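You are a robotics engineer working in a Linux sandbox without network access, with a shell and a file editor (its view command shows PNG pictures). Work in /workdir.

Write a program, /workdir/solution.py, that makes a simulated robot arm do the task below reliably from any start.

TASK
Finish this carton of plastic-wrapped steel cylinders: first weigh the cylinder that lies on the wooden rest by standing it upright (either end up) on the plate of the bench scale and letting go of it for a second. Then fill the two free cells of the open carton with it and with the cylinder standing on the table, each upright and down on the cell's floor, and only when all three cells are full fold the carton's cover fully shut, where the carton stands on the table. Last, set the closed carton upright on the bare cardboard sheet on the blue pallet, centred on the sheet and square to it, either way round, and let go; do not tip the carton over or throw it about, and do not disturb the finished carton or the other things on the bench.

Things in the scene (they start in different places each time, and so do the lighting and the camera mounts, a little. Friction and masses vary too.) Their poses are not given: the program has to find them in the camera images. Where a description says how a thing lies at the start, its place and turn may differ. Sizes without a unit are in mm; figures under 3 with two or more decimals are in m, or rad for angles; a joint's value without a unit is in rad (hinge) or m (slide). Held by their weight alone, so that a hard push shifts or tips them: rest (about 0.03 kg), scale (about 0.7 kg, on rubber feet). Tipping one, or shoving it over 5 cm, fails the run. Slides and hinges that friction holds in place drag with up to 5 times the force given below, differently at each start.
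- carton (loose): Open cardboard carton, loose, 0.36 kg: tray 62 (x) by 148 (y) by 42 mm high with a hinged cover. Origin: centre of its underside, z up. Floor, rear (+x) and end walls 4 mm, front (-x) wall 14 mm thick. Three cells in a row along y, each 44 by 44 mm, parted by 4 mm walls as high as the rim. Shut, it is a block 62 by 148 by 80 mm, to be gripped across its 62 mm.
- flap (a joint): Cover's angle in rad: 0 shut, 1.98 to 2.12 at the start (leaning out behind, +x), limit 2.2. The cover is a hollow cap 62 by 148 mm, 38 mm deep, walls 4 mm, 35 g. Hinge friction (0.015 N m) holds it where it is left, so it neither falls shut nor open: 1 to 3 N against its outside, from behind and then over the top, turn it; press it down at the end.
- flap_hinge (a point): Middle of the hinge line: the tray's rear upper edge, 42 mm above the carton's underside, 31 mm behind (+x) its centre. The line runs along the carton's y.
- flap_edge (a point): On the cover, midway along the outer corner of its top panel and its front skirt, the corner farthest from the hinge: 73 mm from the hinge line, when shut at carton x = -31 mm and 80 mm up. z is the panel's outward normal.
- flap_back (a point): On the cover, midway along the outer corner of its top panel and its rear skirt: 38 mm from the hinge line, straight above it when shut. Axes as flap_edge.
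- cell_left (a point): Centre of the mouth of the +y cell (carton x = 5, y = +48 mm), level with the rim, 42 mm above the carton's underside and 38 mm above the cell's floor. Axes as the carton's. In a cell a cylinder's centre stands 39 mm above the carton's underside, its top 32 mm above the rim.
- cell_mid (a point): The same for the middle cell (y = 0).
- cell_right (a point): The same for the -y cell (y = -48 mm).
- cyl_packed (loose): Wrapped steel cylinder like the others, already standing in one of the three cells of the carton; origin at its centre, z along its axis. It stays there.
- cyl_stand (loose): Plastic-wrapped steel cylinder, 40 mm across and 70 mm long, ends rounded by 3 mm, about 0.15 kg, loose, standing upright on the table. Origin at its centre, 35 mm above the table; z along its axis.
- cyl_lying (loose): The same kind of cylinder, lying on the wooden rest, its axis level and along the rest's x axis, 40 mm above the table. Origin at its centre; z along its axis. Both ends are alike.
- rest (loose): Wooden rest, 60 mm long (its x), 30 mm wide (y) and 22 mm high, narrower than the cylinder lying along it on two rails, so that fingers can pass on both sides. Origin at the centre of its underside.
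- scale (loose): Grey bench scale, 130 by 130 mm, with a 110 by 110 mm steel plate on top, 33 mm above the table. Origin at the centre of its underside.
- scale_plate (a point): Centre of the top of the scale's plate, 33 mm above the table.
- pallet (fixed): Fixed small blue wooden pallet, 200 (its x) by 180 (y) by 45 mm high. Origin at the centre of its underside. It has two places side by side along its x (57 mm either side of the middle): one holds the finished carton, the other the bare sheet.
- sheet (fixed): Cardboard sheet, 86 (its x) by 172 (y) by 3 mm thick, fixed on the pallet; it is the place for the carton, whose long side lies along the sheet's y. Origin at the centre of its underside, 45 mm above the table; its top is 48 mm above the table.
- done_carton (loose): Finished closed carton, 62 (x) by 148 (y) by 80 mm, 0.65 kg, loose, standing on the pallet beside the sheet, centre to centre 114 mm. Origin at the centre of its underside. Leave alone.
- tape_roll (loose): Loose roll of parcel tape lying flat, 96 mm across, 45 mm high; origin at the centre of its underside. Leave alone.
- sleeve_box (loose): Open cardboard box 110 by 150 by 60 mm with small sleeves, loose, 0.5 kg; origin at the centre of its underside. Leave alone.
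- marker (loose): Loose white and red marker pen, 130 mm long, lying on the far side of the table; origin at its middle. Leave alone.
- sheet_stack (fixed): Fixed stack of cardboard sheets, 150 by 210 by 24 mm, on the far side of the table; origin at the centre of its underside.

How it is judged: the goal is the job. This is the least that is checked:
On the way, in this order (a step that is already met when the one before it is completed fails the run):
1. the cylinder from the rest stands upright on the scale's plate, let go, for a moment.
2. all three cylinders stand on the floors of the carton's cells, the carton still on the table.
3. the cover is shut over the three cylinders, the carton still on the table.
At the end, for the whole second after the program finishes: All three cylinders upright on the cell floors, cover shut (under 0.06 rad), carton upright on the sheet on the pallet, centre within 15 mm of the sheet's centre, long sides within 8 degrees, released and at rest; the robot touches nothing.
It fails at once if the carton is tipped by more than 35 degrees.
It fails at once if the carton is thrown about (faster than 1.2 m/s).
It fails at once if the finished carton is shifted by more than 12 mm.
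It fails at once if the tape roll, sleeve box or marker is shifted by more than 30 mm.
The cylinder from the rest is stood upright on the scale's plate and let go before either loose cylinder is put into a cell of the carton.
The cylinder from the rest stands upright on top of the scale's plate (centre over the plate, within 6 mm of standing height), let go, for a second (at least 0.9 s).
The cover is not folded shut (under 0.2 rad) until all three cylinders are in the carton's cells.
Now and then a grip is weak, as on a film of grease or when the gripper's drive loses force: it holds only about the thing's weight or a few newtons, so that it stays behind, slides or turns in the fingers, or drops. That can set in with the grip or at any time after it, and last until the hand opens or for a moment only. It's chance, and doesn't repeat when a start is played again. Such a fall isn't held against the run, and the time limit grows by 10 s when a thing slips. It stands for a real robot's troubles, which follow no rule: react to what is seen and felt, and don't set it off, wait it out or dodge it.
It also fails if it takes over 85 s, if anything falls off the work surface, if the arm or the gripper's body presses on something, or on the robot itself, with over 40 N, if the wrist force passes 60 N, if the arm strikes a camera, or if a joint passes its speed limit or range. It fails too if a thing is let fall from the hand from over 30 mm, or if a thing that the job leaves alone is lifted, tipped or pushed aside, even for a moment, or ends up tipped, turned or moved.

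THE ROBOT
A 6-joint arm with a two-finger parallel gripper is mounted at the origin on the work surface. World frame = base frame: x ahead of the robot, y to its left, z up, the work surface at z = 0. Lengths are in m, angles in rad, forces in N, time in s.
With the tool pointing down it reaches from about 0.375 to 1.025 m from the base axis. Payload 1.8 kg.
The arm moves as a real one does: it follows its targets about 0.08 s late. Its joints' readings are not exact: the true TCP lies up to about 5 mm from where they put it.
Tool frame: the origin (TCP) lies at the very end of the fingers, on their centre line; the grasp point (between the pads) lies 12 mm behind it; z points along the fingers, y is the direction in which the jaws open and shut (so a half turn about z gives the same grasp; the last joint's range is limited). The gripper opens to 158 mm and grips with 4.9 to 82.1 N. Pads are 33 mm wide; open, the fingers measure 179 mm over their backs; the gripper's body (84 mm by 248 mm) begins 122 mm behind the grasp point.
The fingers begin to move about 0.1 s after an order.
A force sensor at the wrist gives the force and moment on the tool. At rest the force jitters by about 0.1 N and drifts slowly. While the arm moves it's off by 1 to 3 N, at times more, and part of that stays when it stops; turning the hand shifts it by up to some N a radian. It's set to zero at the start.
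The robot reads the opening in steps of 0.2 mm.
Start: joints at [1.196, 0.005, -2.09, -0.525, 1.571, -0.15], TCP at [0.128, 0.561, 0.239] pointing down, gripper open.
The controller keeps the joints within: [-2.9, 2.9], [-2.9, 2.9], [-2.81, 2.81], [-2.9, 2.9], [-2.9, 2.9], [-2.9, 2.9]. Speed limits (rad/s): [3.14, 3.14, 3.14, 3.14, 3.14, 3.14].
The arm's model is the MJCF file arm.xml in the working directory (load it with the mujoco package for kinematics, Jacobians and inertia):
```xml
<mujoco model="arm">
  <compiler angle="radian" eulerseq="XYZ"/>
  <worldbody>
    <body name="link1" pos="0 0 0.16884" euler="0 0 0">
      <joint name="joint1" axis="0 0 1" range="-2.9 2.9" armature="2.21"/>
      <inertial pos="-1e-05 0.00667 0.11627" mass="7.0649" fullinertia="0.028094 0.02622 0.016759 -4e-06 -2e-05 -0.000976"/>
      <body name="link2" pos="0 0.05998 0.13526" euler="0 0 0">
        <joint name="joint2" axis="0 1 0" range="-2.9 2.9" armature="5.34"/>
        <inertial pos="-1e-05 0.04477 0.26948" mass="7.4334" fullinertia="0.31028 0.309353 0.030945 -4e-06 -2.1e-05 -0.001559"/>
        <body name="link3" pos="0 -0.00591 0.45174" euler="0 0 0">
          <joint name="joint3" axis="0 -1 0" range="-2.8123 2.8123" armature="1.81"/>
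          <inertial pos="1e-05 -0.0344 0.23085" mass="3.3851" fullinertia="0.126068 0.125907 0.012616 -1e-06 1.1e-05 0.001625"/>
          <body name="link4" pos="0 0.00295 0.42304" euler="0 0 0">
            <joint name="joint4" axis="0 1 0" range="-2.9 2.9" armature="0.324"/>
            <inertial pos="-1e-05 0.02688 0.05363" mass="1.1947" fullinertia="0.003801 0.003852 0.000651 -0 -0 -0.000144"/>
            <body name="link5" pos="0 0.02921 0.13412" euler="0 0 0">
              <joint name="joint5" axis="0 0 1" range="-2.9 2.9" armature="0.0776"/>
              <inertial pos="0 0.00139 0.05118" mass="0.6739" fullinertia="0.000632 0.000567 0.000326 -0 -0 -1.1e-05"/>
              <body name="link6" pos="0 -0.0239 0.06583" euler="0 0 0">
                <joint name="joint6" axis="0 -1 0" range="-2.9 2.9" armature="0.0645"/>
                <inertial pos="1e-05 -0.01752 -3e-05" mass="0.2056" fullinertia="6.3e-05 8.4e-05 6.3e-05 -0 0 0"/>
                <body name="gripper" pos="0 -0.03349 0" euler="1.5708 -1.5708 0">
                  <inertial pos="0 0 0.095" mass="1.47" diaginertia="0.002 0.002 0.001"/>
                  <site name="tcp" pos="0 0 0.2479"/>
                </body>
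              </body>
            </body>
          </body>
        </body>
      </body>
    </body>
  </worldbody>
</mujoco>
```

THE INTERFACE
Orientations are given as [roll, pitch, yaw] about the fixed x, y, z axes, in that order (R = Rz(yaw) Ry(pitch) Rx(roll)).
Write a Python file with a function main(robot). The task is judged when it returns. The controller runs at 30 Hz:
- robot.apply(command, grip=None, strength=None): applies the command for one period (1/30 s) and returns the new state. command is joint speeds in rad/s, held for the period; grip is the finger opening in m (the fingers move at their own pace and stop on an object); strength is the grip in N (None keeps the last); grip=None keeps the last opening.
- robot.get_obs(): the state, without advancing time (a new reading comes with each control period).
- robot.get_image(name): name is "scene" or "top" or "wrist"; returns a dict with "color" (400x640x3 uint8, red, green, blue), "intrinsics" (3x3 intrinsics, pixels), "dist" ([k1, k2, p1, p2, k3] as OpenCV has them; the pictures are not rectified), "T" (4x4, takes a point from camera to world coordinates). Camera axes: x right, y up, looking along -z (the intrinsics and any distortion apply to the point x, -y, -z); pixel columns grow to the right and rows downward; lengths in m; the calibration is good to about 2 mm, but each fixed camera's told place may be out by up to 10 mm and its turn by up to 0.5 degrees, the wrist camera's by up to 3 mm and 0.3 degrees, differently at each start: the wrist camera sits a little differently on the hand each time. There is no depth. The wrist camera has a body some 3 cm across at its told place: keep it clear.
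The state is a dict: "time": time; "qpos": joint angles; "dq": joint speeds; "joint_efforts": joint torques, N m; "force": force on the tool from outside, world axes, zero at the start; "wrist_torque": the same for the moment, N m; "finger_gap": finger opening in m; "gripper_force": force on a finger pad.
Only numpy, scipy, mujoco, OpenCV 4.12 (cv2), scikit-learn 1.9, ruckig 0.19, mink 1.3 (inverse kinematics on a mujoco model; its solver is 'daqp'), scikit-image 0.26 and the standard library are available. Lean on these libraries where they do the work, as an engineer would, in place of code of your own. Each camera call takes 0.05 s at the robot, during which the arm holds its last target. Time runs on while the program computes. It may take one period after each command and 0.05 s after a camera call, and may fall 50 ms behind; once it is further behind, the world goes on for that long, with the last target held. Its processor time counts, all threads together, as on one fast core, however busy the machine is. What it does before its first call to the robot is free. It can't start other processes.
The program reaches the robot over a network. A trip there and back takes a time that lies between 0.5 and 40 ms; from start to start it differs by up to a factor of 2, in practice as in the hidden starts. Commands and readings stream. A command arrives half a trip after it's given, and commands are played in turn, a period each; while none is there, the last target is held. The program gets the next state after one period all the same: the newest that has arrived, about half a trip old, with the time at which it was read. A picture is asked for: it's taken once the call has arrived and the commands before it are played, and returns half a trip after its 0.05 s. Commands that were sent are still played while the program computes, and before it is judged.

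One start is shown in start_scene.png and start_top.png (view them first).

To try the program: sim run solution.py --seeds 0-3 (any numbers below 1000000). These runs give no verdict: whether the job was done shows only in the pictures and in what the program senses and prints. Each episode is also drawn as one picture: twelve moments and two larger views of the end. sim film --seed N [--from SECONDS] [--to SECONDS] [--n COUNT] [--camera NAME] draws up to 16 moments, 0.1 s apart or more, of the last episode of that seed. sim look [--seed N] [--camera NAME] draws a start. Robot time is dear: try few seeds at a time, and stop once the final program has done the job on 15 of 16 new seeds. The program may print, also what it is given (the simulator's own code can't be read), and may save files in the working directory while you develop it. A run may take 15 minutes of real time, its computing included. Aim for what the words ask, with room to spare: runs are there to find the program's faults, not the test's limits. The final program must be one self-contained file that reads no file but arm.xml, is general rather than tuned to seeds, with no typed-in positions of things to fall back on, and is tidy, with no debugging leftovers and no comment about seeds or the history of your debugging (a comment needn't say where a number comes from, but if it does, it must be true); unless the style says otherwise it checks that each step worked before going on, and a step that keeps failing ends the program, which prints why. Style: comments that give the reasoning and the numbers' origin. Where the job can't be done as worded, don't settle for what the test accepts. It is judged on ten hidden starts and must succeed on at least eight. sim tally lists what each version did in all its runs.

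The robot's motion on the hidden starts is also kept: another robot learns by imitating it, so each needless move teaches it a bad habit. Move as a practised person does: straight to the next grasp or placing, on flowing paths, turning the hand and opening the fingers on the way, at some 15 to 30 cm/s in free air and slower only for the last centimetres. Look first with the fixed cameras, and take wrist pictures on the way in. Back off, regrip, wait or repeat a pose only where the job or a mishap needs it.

View /workdir/start_scene.png

View /workdir/start_top.png

```bash
cd /workdir; ls -la; cat arm.xml | head -5; sim --help; sim run --help; sim look --help; sim film --help; nproc; python -V
```

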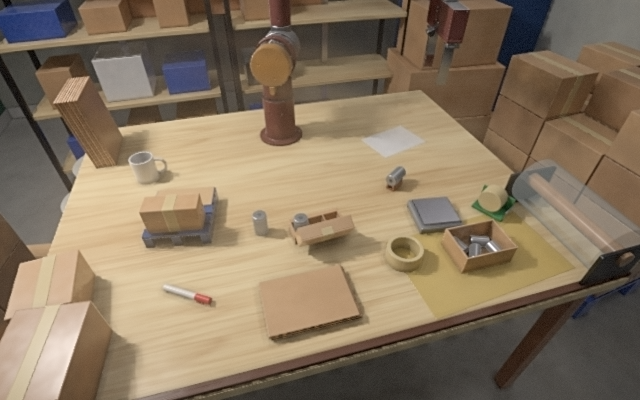

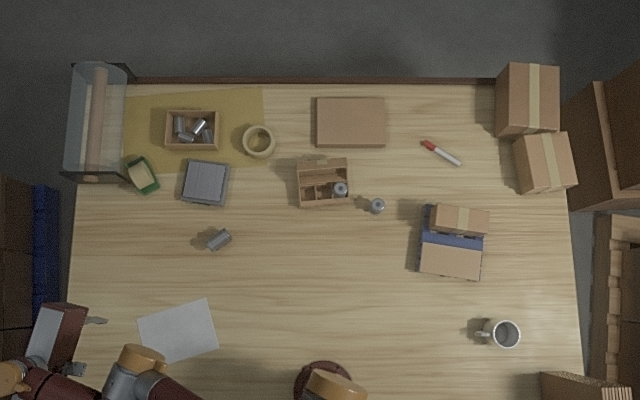

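```text
total 708
drwxr-xr-x  3 agent agent   4096 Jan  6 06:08 .
drwxr-xr-x 23 root  root    4096 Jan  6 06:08 ..
-rw-r--r--  1 agent agent   2087 Jan  1  1970 arm.xml
drwxr-xr-x  2 agent agent   4096 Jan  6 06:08 pics
-rw-r--r--  1 agent agent 344361 Jan  1  1970 start_scene.png
-rw-r--r--  1 agent agent 360069 Jan  1  1970 start_top.png
<mujoco model="arm">
  <compiler angle="radian" eulerseq="XYZ"/>
  <worldbody>
    <body name="link1" pos="0 0 0.16884" euler="0 0 0">
      <joint name="joint1" axis="0 0 1" range="-2.9 2.9" armature="2.21"/>
usage: sim [-h] {run,look,film,tally} ...

positional arguments:
  {run,look,film,tally}

options:
  -h, --help            show this help message and exit
usage: sim run [-h] [--seeds SEEDS] [--film] program

positional arguments:
  program

options:
  -h, --help     show this help message and exit
  --seeds SEEDS
  --film
usage: sim look [-h] [--seed SEED] [--camera CAMERA]

options:
  -h, --help       show this help message and exit
  --seed SEED
  --camera CAMERA
usage: sim film [-h] [--seed SEED] [--from START] [--to STOP] [--n N]
                [--camera CAMERA]

options:
  -h, --help       show this help message and exit
  --seed SEED
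  --from START
  --to STOP
  --n N
  --camera CAMERA
4
Python 3.13.15
```

```bash
cd /workdir; ls pics; for s in 0 1 2 3 4 5 6 7; do sim look --seed $s --camera top; done; sim look --seed 0 --camera wrist; sim look --seed 0; ls pics; sim tally; python -c "import matplotlib" ; python -c "import PIL"; pip list 2>/dev/null
```

```text
picture: /workdir/pics/look_1.png
picture: /workdir/pics/look_2.png
picture: /workdir/pics/look_3.png
picture: /workdir/pics/look_4.png
picture: /workdir/pics/look_5.png
picture: /workdir/pics/look_6.png
picture: /workdir/pics/look_7.png
picture: /workdir/pics/look_8.png
picture: /workdir/pics/look_9.png
picture: /workdir/pics/look_10.png
look_1.png
look_10.png
look_2.png
look_3.png
look_4.png
look_5.png
look_6.png
look_7.png
look_8.png
look_9.png
no runs yet
Traceback (most recent call last):
  File "<string>", line 1, in <module>
    import matplotlib
ModuleNotFoundError: No module named 'matplotlib'
```

```bash
cd /workdir; python -c "
import cv2,numpy as np
im=[cv2.imread(f'pics/look_{i}.png') for i in range(1,11)]
print([i.shape for i in im])
cv2.imwrite('m.png',np.vstack([np.hstack(im[i:i+2]) for i in range(0,8,2)]))
"
```

View /workdir/m.png

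View /workdir/pics/look_9.png

```text
[(400, 640, 3), (400, 640, 3), (400, 640, 3), (400, 640, 3), (400, 640, 3), (400, 640, 3), (400, 640, 3), (400, 640, 3), (400, 640, 3), (400, 640, 3)]
```

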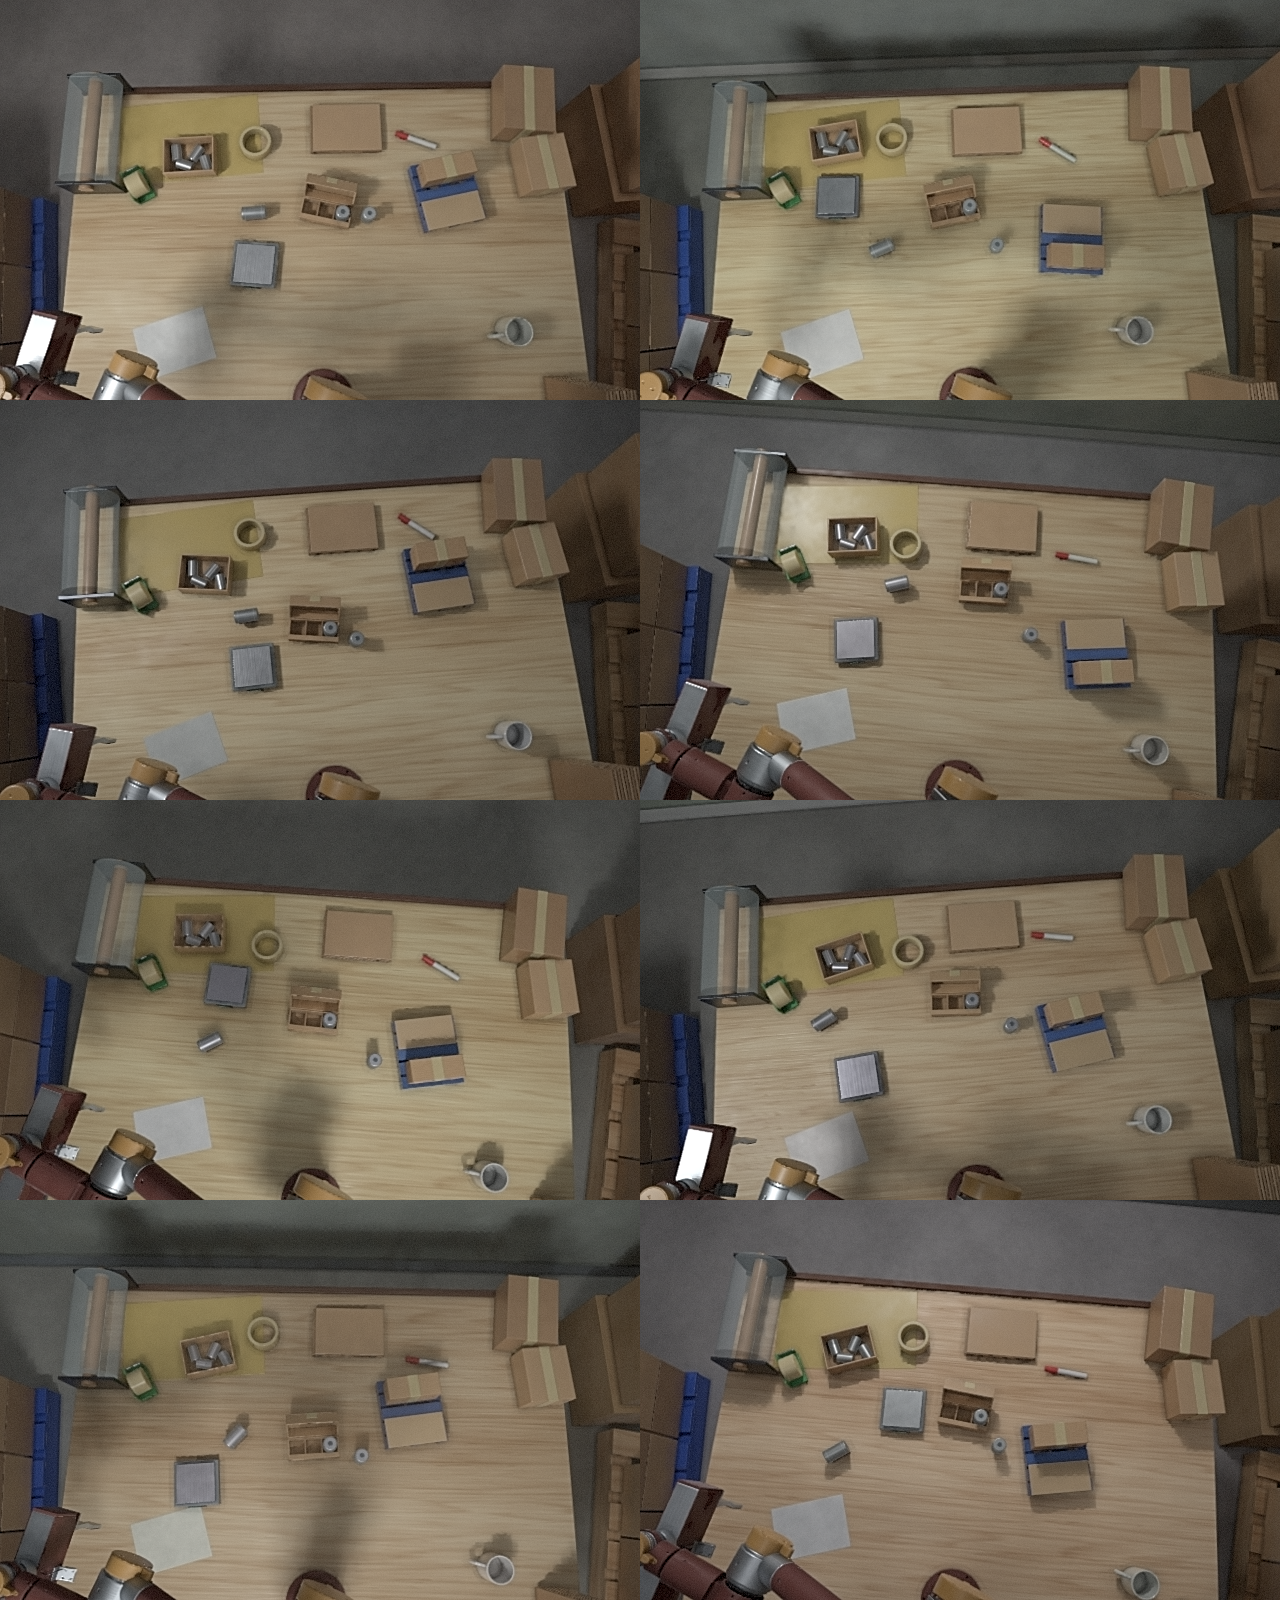

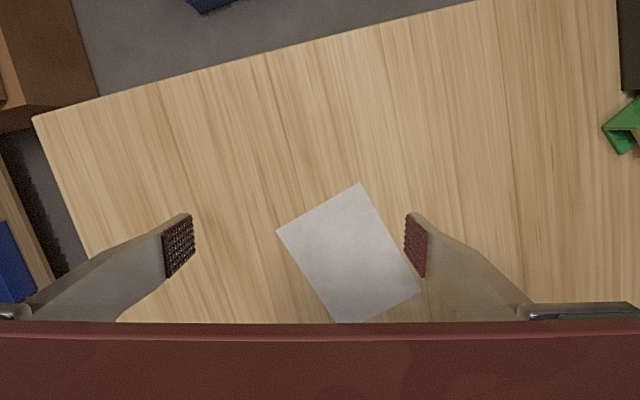

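```bash
cd /workdir; mkdir -p data; cat > snap.py <<'E'
import pickle,time,numpy as np
def main(robot):
    d={n:robot.get_image(n) for n in("top","scene","wrist")}
    d['obs']=robot.get_obs()
    np.set_printoptions(precision=4,suppress=True)
    for n in("top","scene","wrist"): print(n,{k:v for k,v in d[n].items() if k!='color'})
    print(d['obs'])
    pickle.dump(d,open(f'data/snap_{time.time():.2f}.pkl','wb'))
E
time sim run snap.py --seeds 0-1; ls data
```

```text
seed 0: ran (1.46 s)
  peaks (forces smoothed over 0.04 s; joint_speed as a share of its limit): {'wrist_N': 0.28, 'joint_speed': 0.0}
  printed:
    top {'intrinsics': array([[487.7433,   0.    , 317.2461],
           [  0.    , 487.7433, 194.6317],
           [  0.    ,   0.    ,   1.    ]]), 'dist': array([-0.0271,  0.    ,  0.    ,  0.    ,  0.    ]), 'T': array([[-0.0239,  0.9742, -0.2244,  0.2596],
           [-0.9997, -0.0239,  0.0028,  0.01  ],
           [-0.0026,  0.2244,  0.9745,  1.4409],
           [ 0.    ,  0.    ,  0.    ,  1.    ]])}
    scene {'intrinsics': array([[361.8918,   0.    , 319.7876],
           [  0.    , 361.8918, 208.7946],
           [  0.    ,   0.    ,   1.    ]]), 'dist': array([-0.0364,  0.    ,  0.    ,  0.    ,  0.    ]), 'T': array([[ 0.261 , -0.6717,  0.6933,  1.2563],
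           [ 0.9653,  0.1765, -0.1923, -0.1715],
           [ 0.0068,  0.7195,  0.6945,  0.7752],
           [ 0.    ,  0.    ,  0.    ,  1.    ]])}
    wrist {'intrinsics': array([[315.7803,   0.    , 321.3771],
           [  0.    , 315.7803, 198.9252],
           [  0.    ,   0.    ,   1.    ]]), 'dist': array([-0.0352,  0.    ,  0.    ,  0.    ,  0.    ]), 'T': array([[ 0.9747,  0.2171,  0.0537,  0.1625],
           [-0.2237,  0.949 ,  0.2223,  0.6299],
           [-0.0027, -0.2287,  0.9735,  0.4612],
           [ 0.    ,  0.    ,  0.    ,  1.    ]])}
    {'time': 0.1583, 'qpos': array([ 1.1956,  0.0105, -2.0904, -0.5184,  1.5709, -0.1505]), 'dq': array([-0.0023,  0.0002,  0.0026, -0.0005, -0.0024,  0.0019]), 'joint_efforts': array([ -0.0009, -24.871 ,  31.0472,  -5.4881,  -0.0071,  -0.0014]), 'force': array([-0.1112,  0.0811, -0.2355]), 'wrist_torque': array([-0.0044, -0.0028,  0.0011]), 'gripper_force': 0.0, 'finger_gap': 0.157929}
seed 1: ran (1.47 s)
  peaks (forces smoothed over 0.04 s; joint_speed as a share of its limit): {'wrist_N': 0.28, 'joint_speed': 0.0}
  printed:
    top {'intrinsics': array([[487.7433,   0.    , 317.2461],
           [  0.    , 487.7433, 194.6317],
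           [  0.    ,   0.    ,   1.    ]]), 'dist': array([-0.0271,  0.    ,  0.    ,  0.    ,  0.    ]), 'T': array([[-0.0351,  0.9724, -0.2308,  0.2371],
           [-0.9993, -0.037 , -0.0041,  0.0221],
           [-0.0125,  0.2305,  0.973 ,  1.4588],
           [ 0.    ,  0.    ,  0.    ,  1.    ]])}
    scene {'intrinsics': array([[361.8918,   0.    , 319.7876],
           [  0.    , 361.8918, 208.7946],
           [  0.    ,   0.    ,   1.    ]]), 'dist': array([-0.0364,  0.    ,  0.    ,  0.    ,  0.    ]), 'T': array([[ 0.2943, -0.6465,  0.7039,  1.2608],
           [ 0.9557,  0.1916, -0.2236, -0.1918],
           [ 0.0097,  0.7385,  0.6742,  0.733 ],
           [ 0.    ,  0.    ,  0.    ,  1.    ]])}
    wrist {'intrinsics': array([[315.7803,   0.    , 321.3771],
           [  0.    , 315.7803, 198.9252],
           [  0.    ,   0.    ,   1.    ]]), 'dist': array([-0.0352,  0.    ,  0.    ,  0.    ,  0.    ]), 'T': array([[ 0.9747,  0.2171,  0.0537,  0.1625],
           [-0.2237,  0.949 ,  0.2223,  0.6299],
           [-0.0027, -0.2287,  0.9735,  0.4612],
           [ 0.    ,  0.    ,  0.    ,  1.    ]])}
    {'time': 0.1667, 'qpos': array([ 1.1955,  0.0105, -2.0904, -0.5184,  1.5708, -0.1505]), 'dq': array([-0.003 ,  0.0021,  0.0023, -0.0007, -0.003 ,  0.001 ]), 'joint_efforts': array([ -0.0118, -24.8672,  31.02  ,  -5.4989,  -0.0109,   0.0081]), 'force': array([0.0363, 0.4698, 0.1745]), 'wrist_torque': array([-0.0059, -0.0147, -0.0086]), 'gripper_force': 0.0, 'finger_gap': 0.157929}
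2 run
snap_1799215783.76.pkl
snap_1799215783.81.pkl

real	0m6.810s
user	0m0.065s
sys	0m0.013s
```

```bash
cd /workdir; cat > t.py <<'E'
import pickle,glob,numpy as np,mujoco,cv2
from scipy.spatial.transform import Rotation as Ro
np.set_printoptions(precision=4,suppress=True)
m=mujoco.MjModel.from_xml_path('arm.xml');d=mujoco.MjData(m)
fs=sorted(glob.glob('data/snap*'))
s=pickle.load(open(fs[0],'rb'))
d.qpos[:]=s['obs']['qpos'];mujoco.mj_forward(m,d)
T=np.eye(4);T[:3,:3]=d.site_xmat[0].reshape(3,3);T[:3,3]=d.site_xpos[0]
print(T);print(np.linalg.inv(T)@s['wrist']['T']);print(d.xpos)
a=[]
for f in fs:
  s=pickle.load(open(f,'rb'))
  a.append(cv2.resize(s['top']['color'][120:300,180:500,::-1],None,fx=4,fy=4,interpolation=cv2.INTER_CUBIC))
cv2.imwrite('m.png',np.vstack(a))
a=[]
for f in fs:
  s=pickle.load(open(f,'rb'))
  a.append(cv2.resize(s['scene']['color'][140:300,130:490,::-1],None,fx=4,fy=4,interpolation=cv2.INTER_CUBIC))
cv2.imwrite('m2.png',np.vstack(a))
E
python t.py
```

View /workdir/m.png

View /workdir/m2.png

```text
[[ 0.2228  0.9748 -0.0044  0.1272]
 [ 0.9748 -0.2229 -0.0109  0.5583]
 [-0.0116 -0.0018 -0.9999  0.2343]
 [ 0.      0.      0.      1.    ]]
[[-0.0008  0.9761  0.2173  0.075 ]
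 [ 1.      0.0006  0.001   0.018 ]
 [ 0.0009  0.2173 -0.9761 -0.2279]
 [ 0.      0.      0.      1.    ]]
[[ 0.      0.      0.    ]
 [ 0.      0.      0.1688]
 [-0.0558  0.022   0.3041]
 [-0.0486  0.0242  0.7558]
 [ 0.0824  0.3649  0.5419]
 [ 0.1044  0.5004  0.5403]
 [ 0.1284  0.5614  0.5156]
 [ 0.1283  0.561   0.4821]]
```

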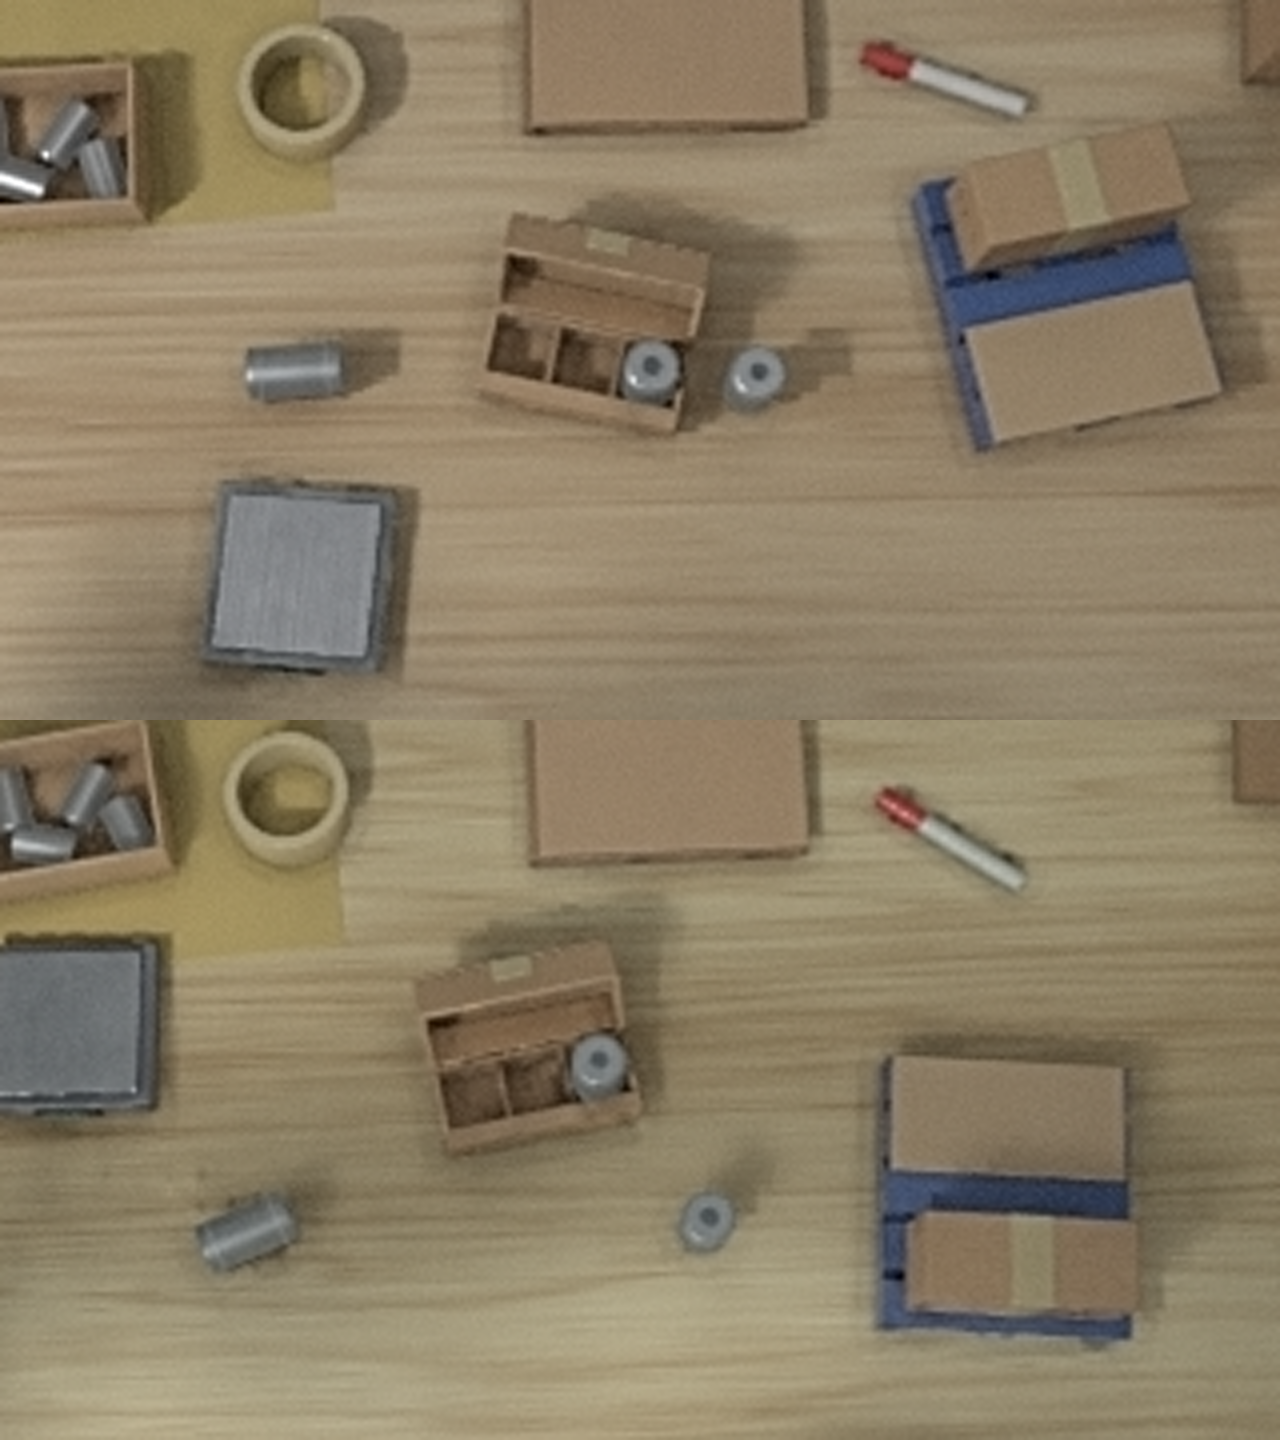

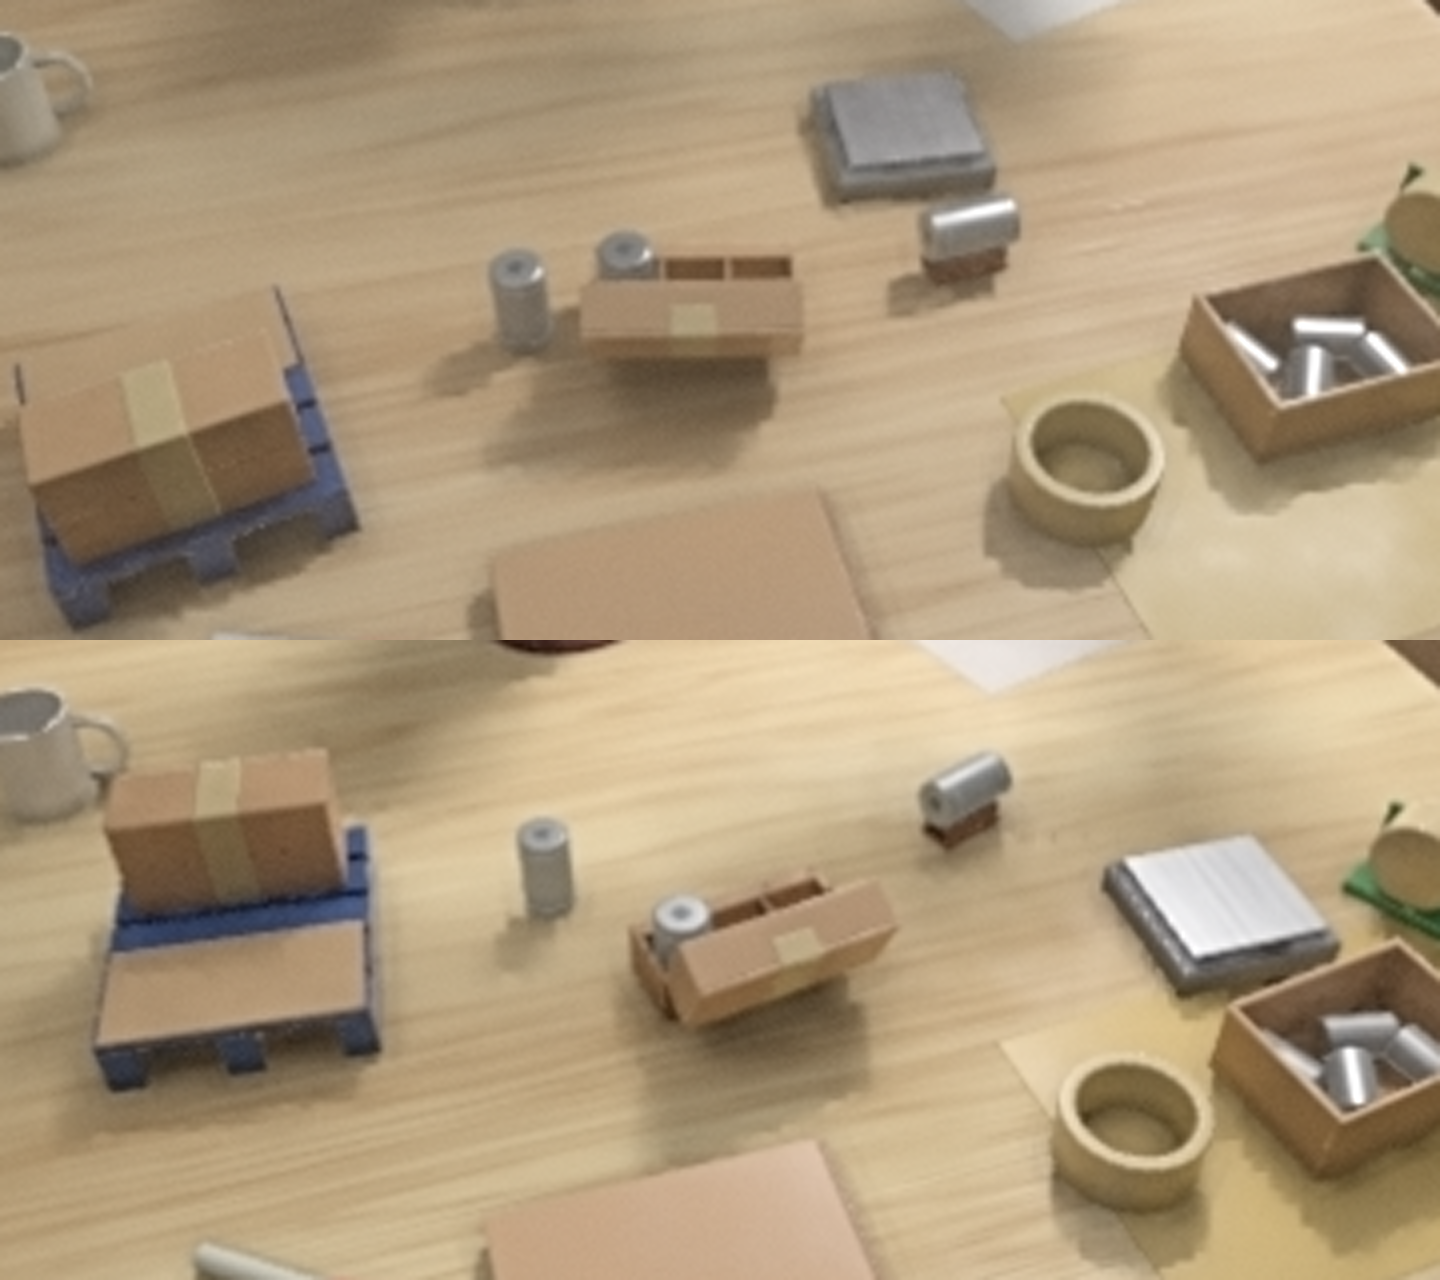

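```bash
cd /workdir; sed -i '/print/d' snap.py; sim run snap.py --seeds 2-19 | tail -3; cat > t.py <<'E'
import pickle,glob,numpy as np,cv2
np.set_printoptions(precision=4,suppress=True,linewidth=200)
fs=sorted(glob.glob('data/snap*'))
a=[];w=[]
for f in fs:
  s=pickle.load(open(f,'rb'))
  print(s['obs']['qpos'],s['obs']['time'],s['top']['T'][:3,3])
  a.append(s['top']['color'][100:320,140:520,::-1])
  w.append(s['wrist']['color'][190:330,100:540,::-1])
cv2.imwrite('m.png',np.vstack([np.hstack(a[i:i+4]) for i in range(0,20,4)]))
cv2.imwrite('m2.png',np.vstack([np.hstack(w[i:i+3]) for i in range(0,18,3)]))
E
python t.py
```

View /workdir/m.png

View /workdir/m2.png

```text
seed 19: ran (1.47 s)
  peaks (forces smoothed over 0.04 s; joint_speed as a share of its limit): {'wrist_N': 0.28, 'joint_speed': 0.0}
18 run
[ 1.1956  0.0105 -2.0904 -0.5184  1.5709 -0.1505] 0.1583 [0.2596 0.01   1.4409]
[ 1.1955  0.0105 -2.0904 -0.5184  1.5708 -0.1505] 0.1667 [0.2371 0.0221 1.4588]
[ 1.1955  0.0105 -2.0904 -0.5184  1.5708 -0.1505] 0.1667 [0.2492 0.0326 1.4493]
[ 1.1955  0.0105 -2.0904 -0.5184  1.5708 -0.1505] 0.1667 [0.2521 0.0371 1.4686]
[ 1.1955  0.0105 -2.0904 -0.5184  1.5708 -0.1505] 0.1667 [0.239  0.0084 1.4604]
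[ 1.1955  0.0105 -2.0904 -0.5184  1.5709 -0.1505] 0.1583 [0.2646 0.0206 1.4686]
[ 1.1955  0.0105 -2.0904 -0.5184  1.5708 -0.1505] 0.1667 [0.2746 0.0076 1.4546]
[ 1.1955  0.0105 -2.0904 -0.5184  1.5708 -0.1505] 0.1667 [0.2329 0.0105 1.4438]
[ 1.1955  0.0105 -2.0904 -0.5184  1.5708 -0.1505] 0.1667 [0.2711 0.0273 1.458 ]
[ 1.1956  0.0105 -2.0904 -0.5184  1.5709 -0.1505] 0.1583 [0.2521 0.0223 1.4655]
[ 1.1955  0.0105 -2.0904 -0.5184  1.5709 -0.1505] 0.1583 [0.2763 0.0087 1.4699]
[ 1.1956  0.0105 -2.0904 -0.5184  1.5709 -0.1505] 0.1583 [0.244  0.0126 1.471 ]
[ 1.1955  0.0105 -2.0904 -0.5184  1.5708 -0.1505] 0.1667 [0.2567 0.0279 1.4523]
[ 1.1956  0.0105 -2.0904 -0.5184  1.5709 -0.1505] 0.1583 [0.2735 0.0193 1.4687]
[ 1.1955  0.0105 -2.0904 -0.5184  1.5708 -0.1505] 0.1667 [0.2488 0.0242 1.4671]
[ 1.1955  0.0105 -2.0904 -0.5184  1.5708 -0.1505] 0.1667 [0.2698 0.0239 1.4583]
[ 1.1956  0.0105 -2.0904 -0.5184  1.5709 -0.1505] 0.1583 [ 0.2472 -0.002   1.4632]
[ 1.1956  0.0105 -2.0904 -0.5184  1.5709 -0.1505] 0.1583 [0.2749 0.034  1.4498]
[ 1.1955  0.0105 -2.0904 -0.5184  1.5709 -0.1505] 0.1583 [0.261  0.0031 1.4599]
[ 1.1955  0.0105 -2.0904 -0.5184  1.5708 -0.1505] 0.1667 [0.2748 0.0154 1.4577]
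```

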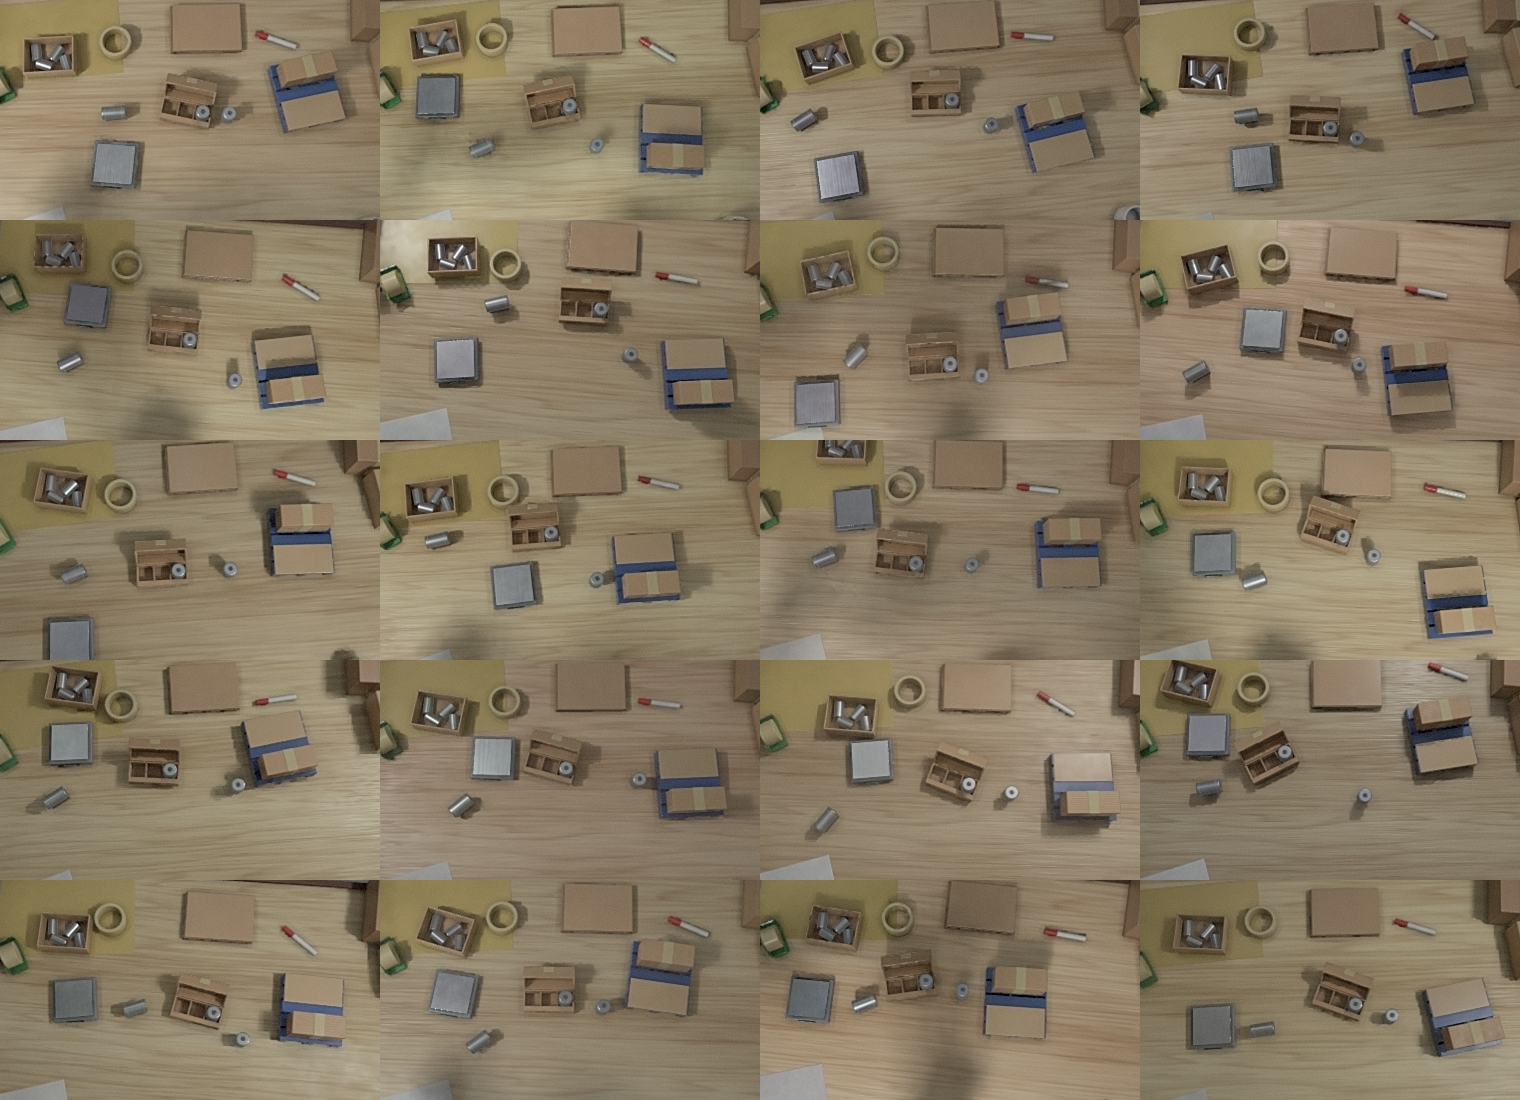

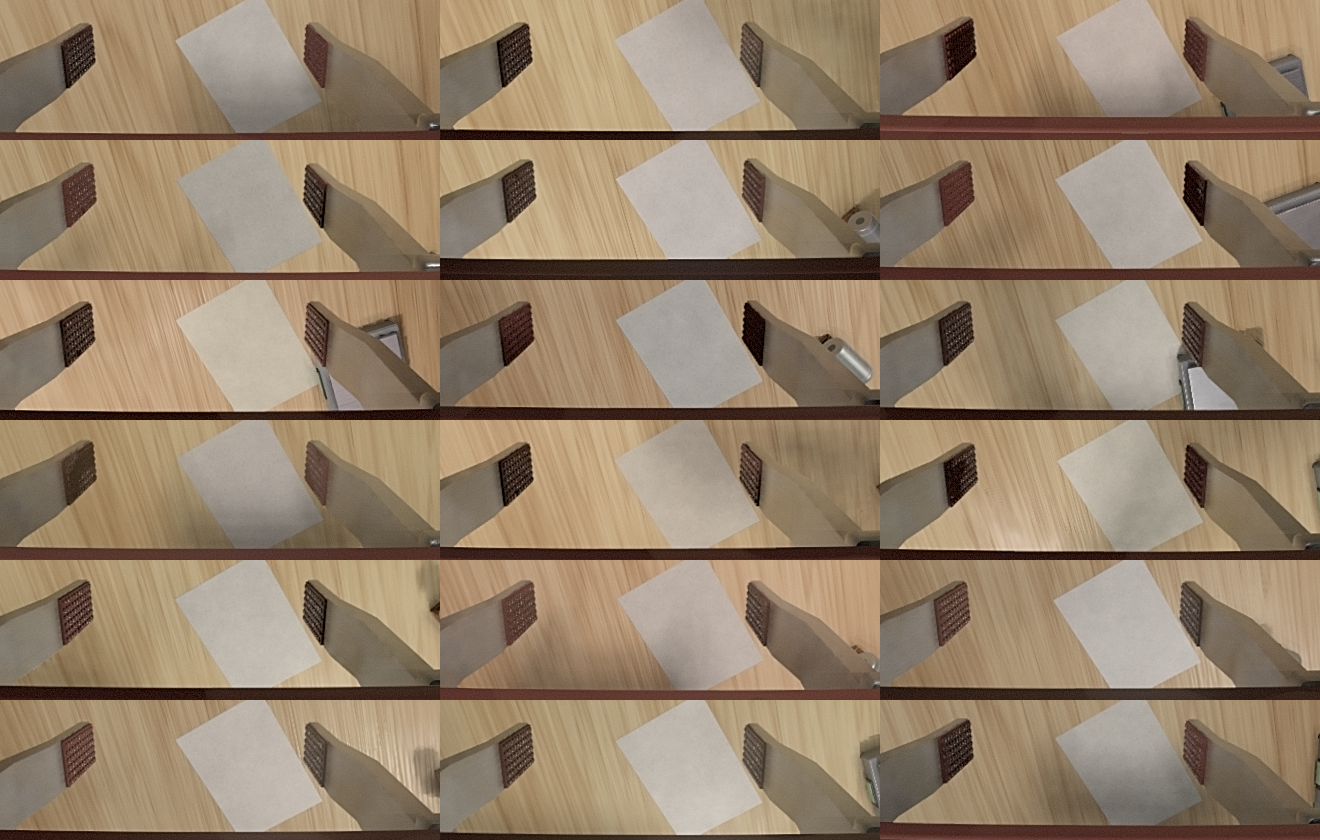

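```bash
cd /workdir; cat > t.py <<'E'
import pickle,glob,numpy as np,cv2
np.set_printoptions(precision=3,suppress=True,linewidth=200)
fs=sorted(glob.glob('data/snap*'))
a=[];w=[]
for f in fs:
  s=pickle.load(open(f,'rb'))
  im=cv2.GaussianBlur(s['top']['color'].astype(np.float32),(0,0),0.8)[100:320,140:520]
  L=np.log(im+8)
  u=L[...,0]-L[...,2]; v=L[...,0]-L[...,1]
  u0,v0=np.median(u),np.median(v);print(round(u0,3),round(v0,3),end=' | ')
  a.append(np.clip(200+(u-u0)*250,0,255).astype(np.uint8))
  w.append(np.clip(128+(v-v0)*700,0,255).astype(np.uint8))
cv2.imwrite('m.png',np.vstack([np.hstack(a[i:i+4]) for i in range(0,20,4)]))
cv2.imwrite('m2.png',np.vstack([np.hstack(w[i:i+4]) for i in range(0,20,4)]))
E
python t.py
```

View /workdir/m.png

View /workdir/m2.png

```text
0.311 0.108 | 0.311 0.081 | 0.304 0.106 | 0.3 0.099 | 0.316 0.094 | 0.303 0.105 | 0.317 0.12 | 0.313 0.134 | 0.312 0.101 | 0.311 0.092 | 0.295 0.109 | 0.303 0.093 | 0.295 0.087 | 0.292 0.12 | 0.293 0.108 | 0.261 0.091 | 0.294 0.09 | 0.279 0.097 | 0.322 0.12 | 0.301 0.089 |
```

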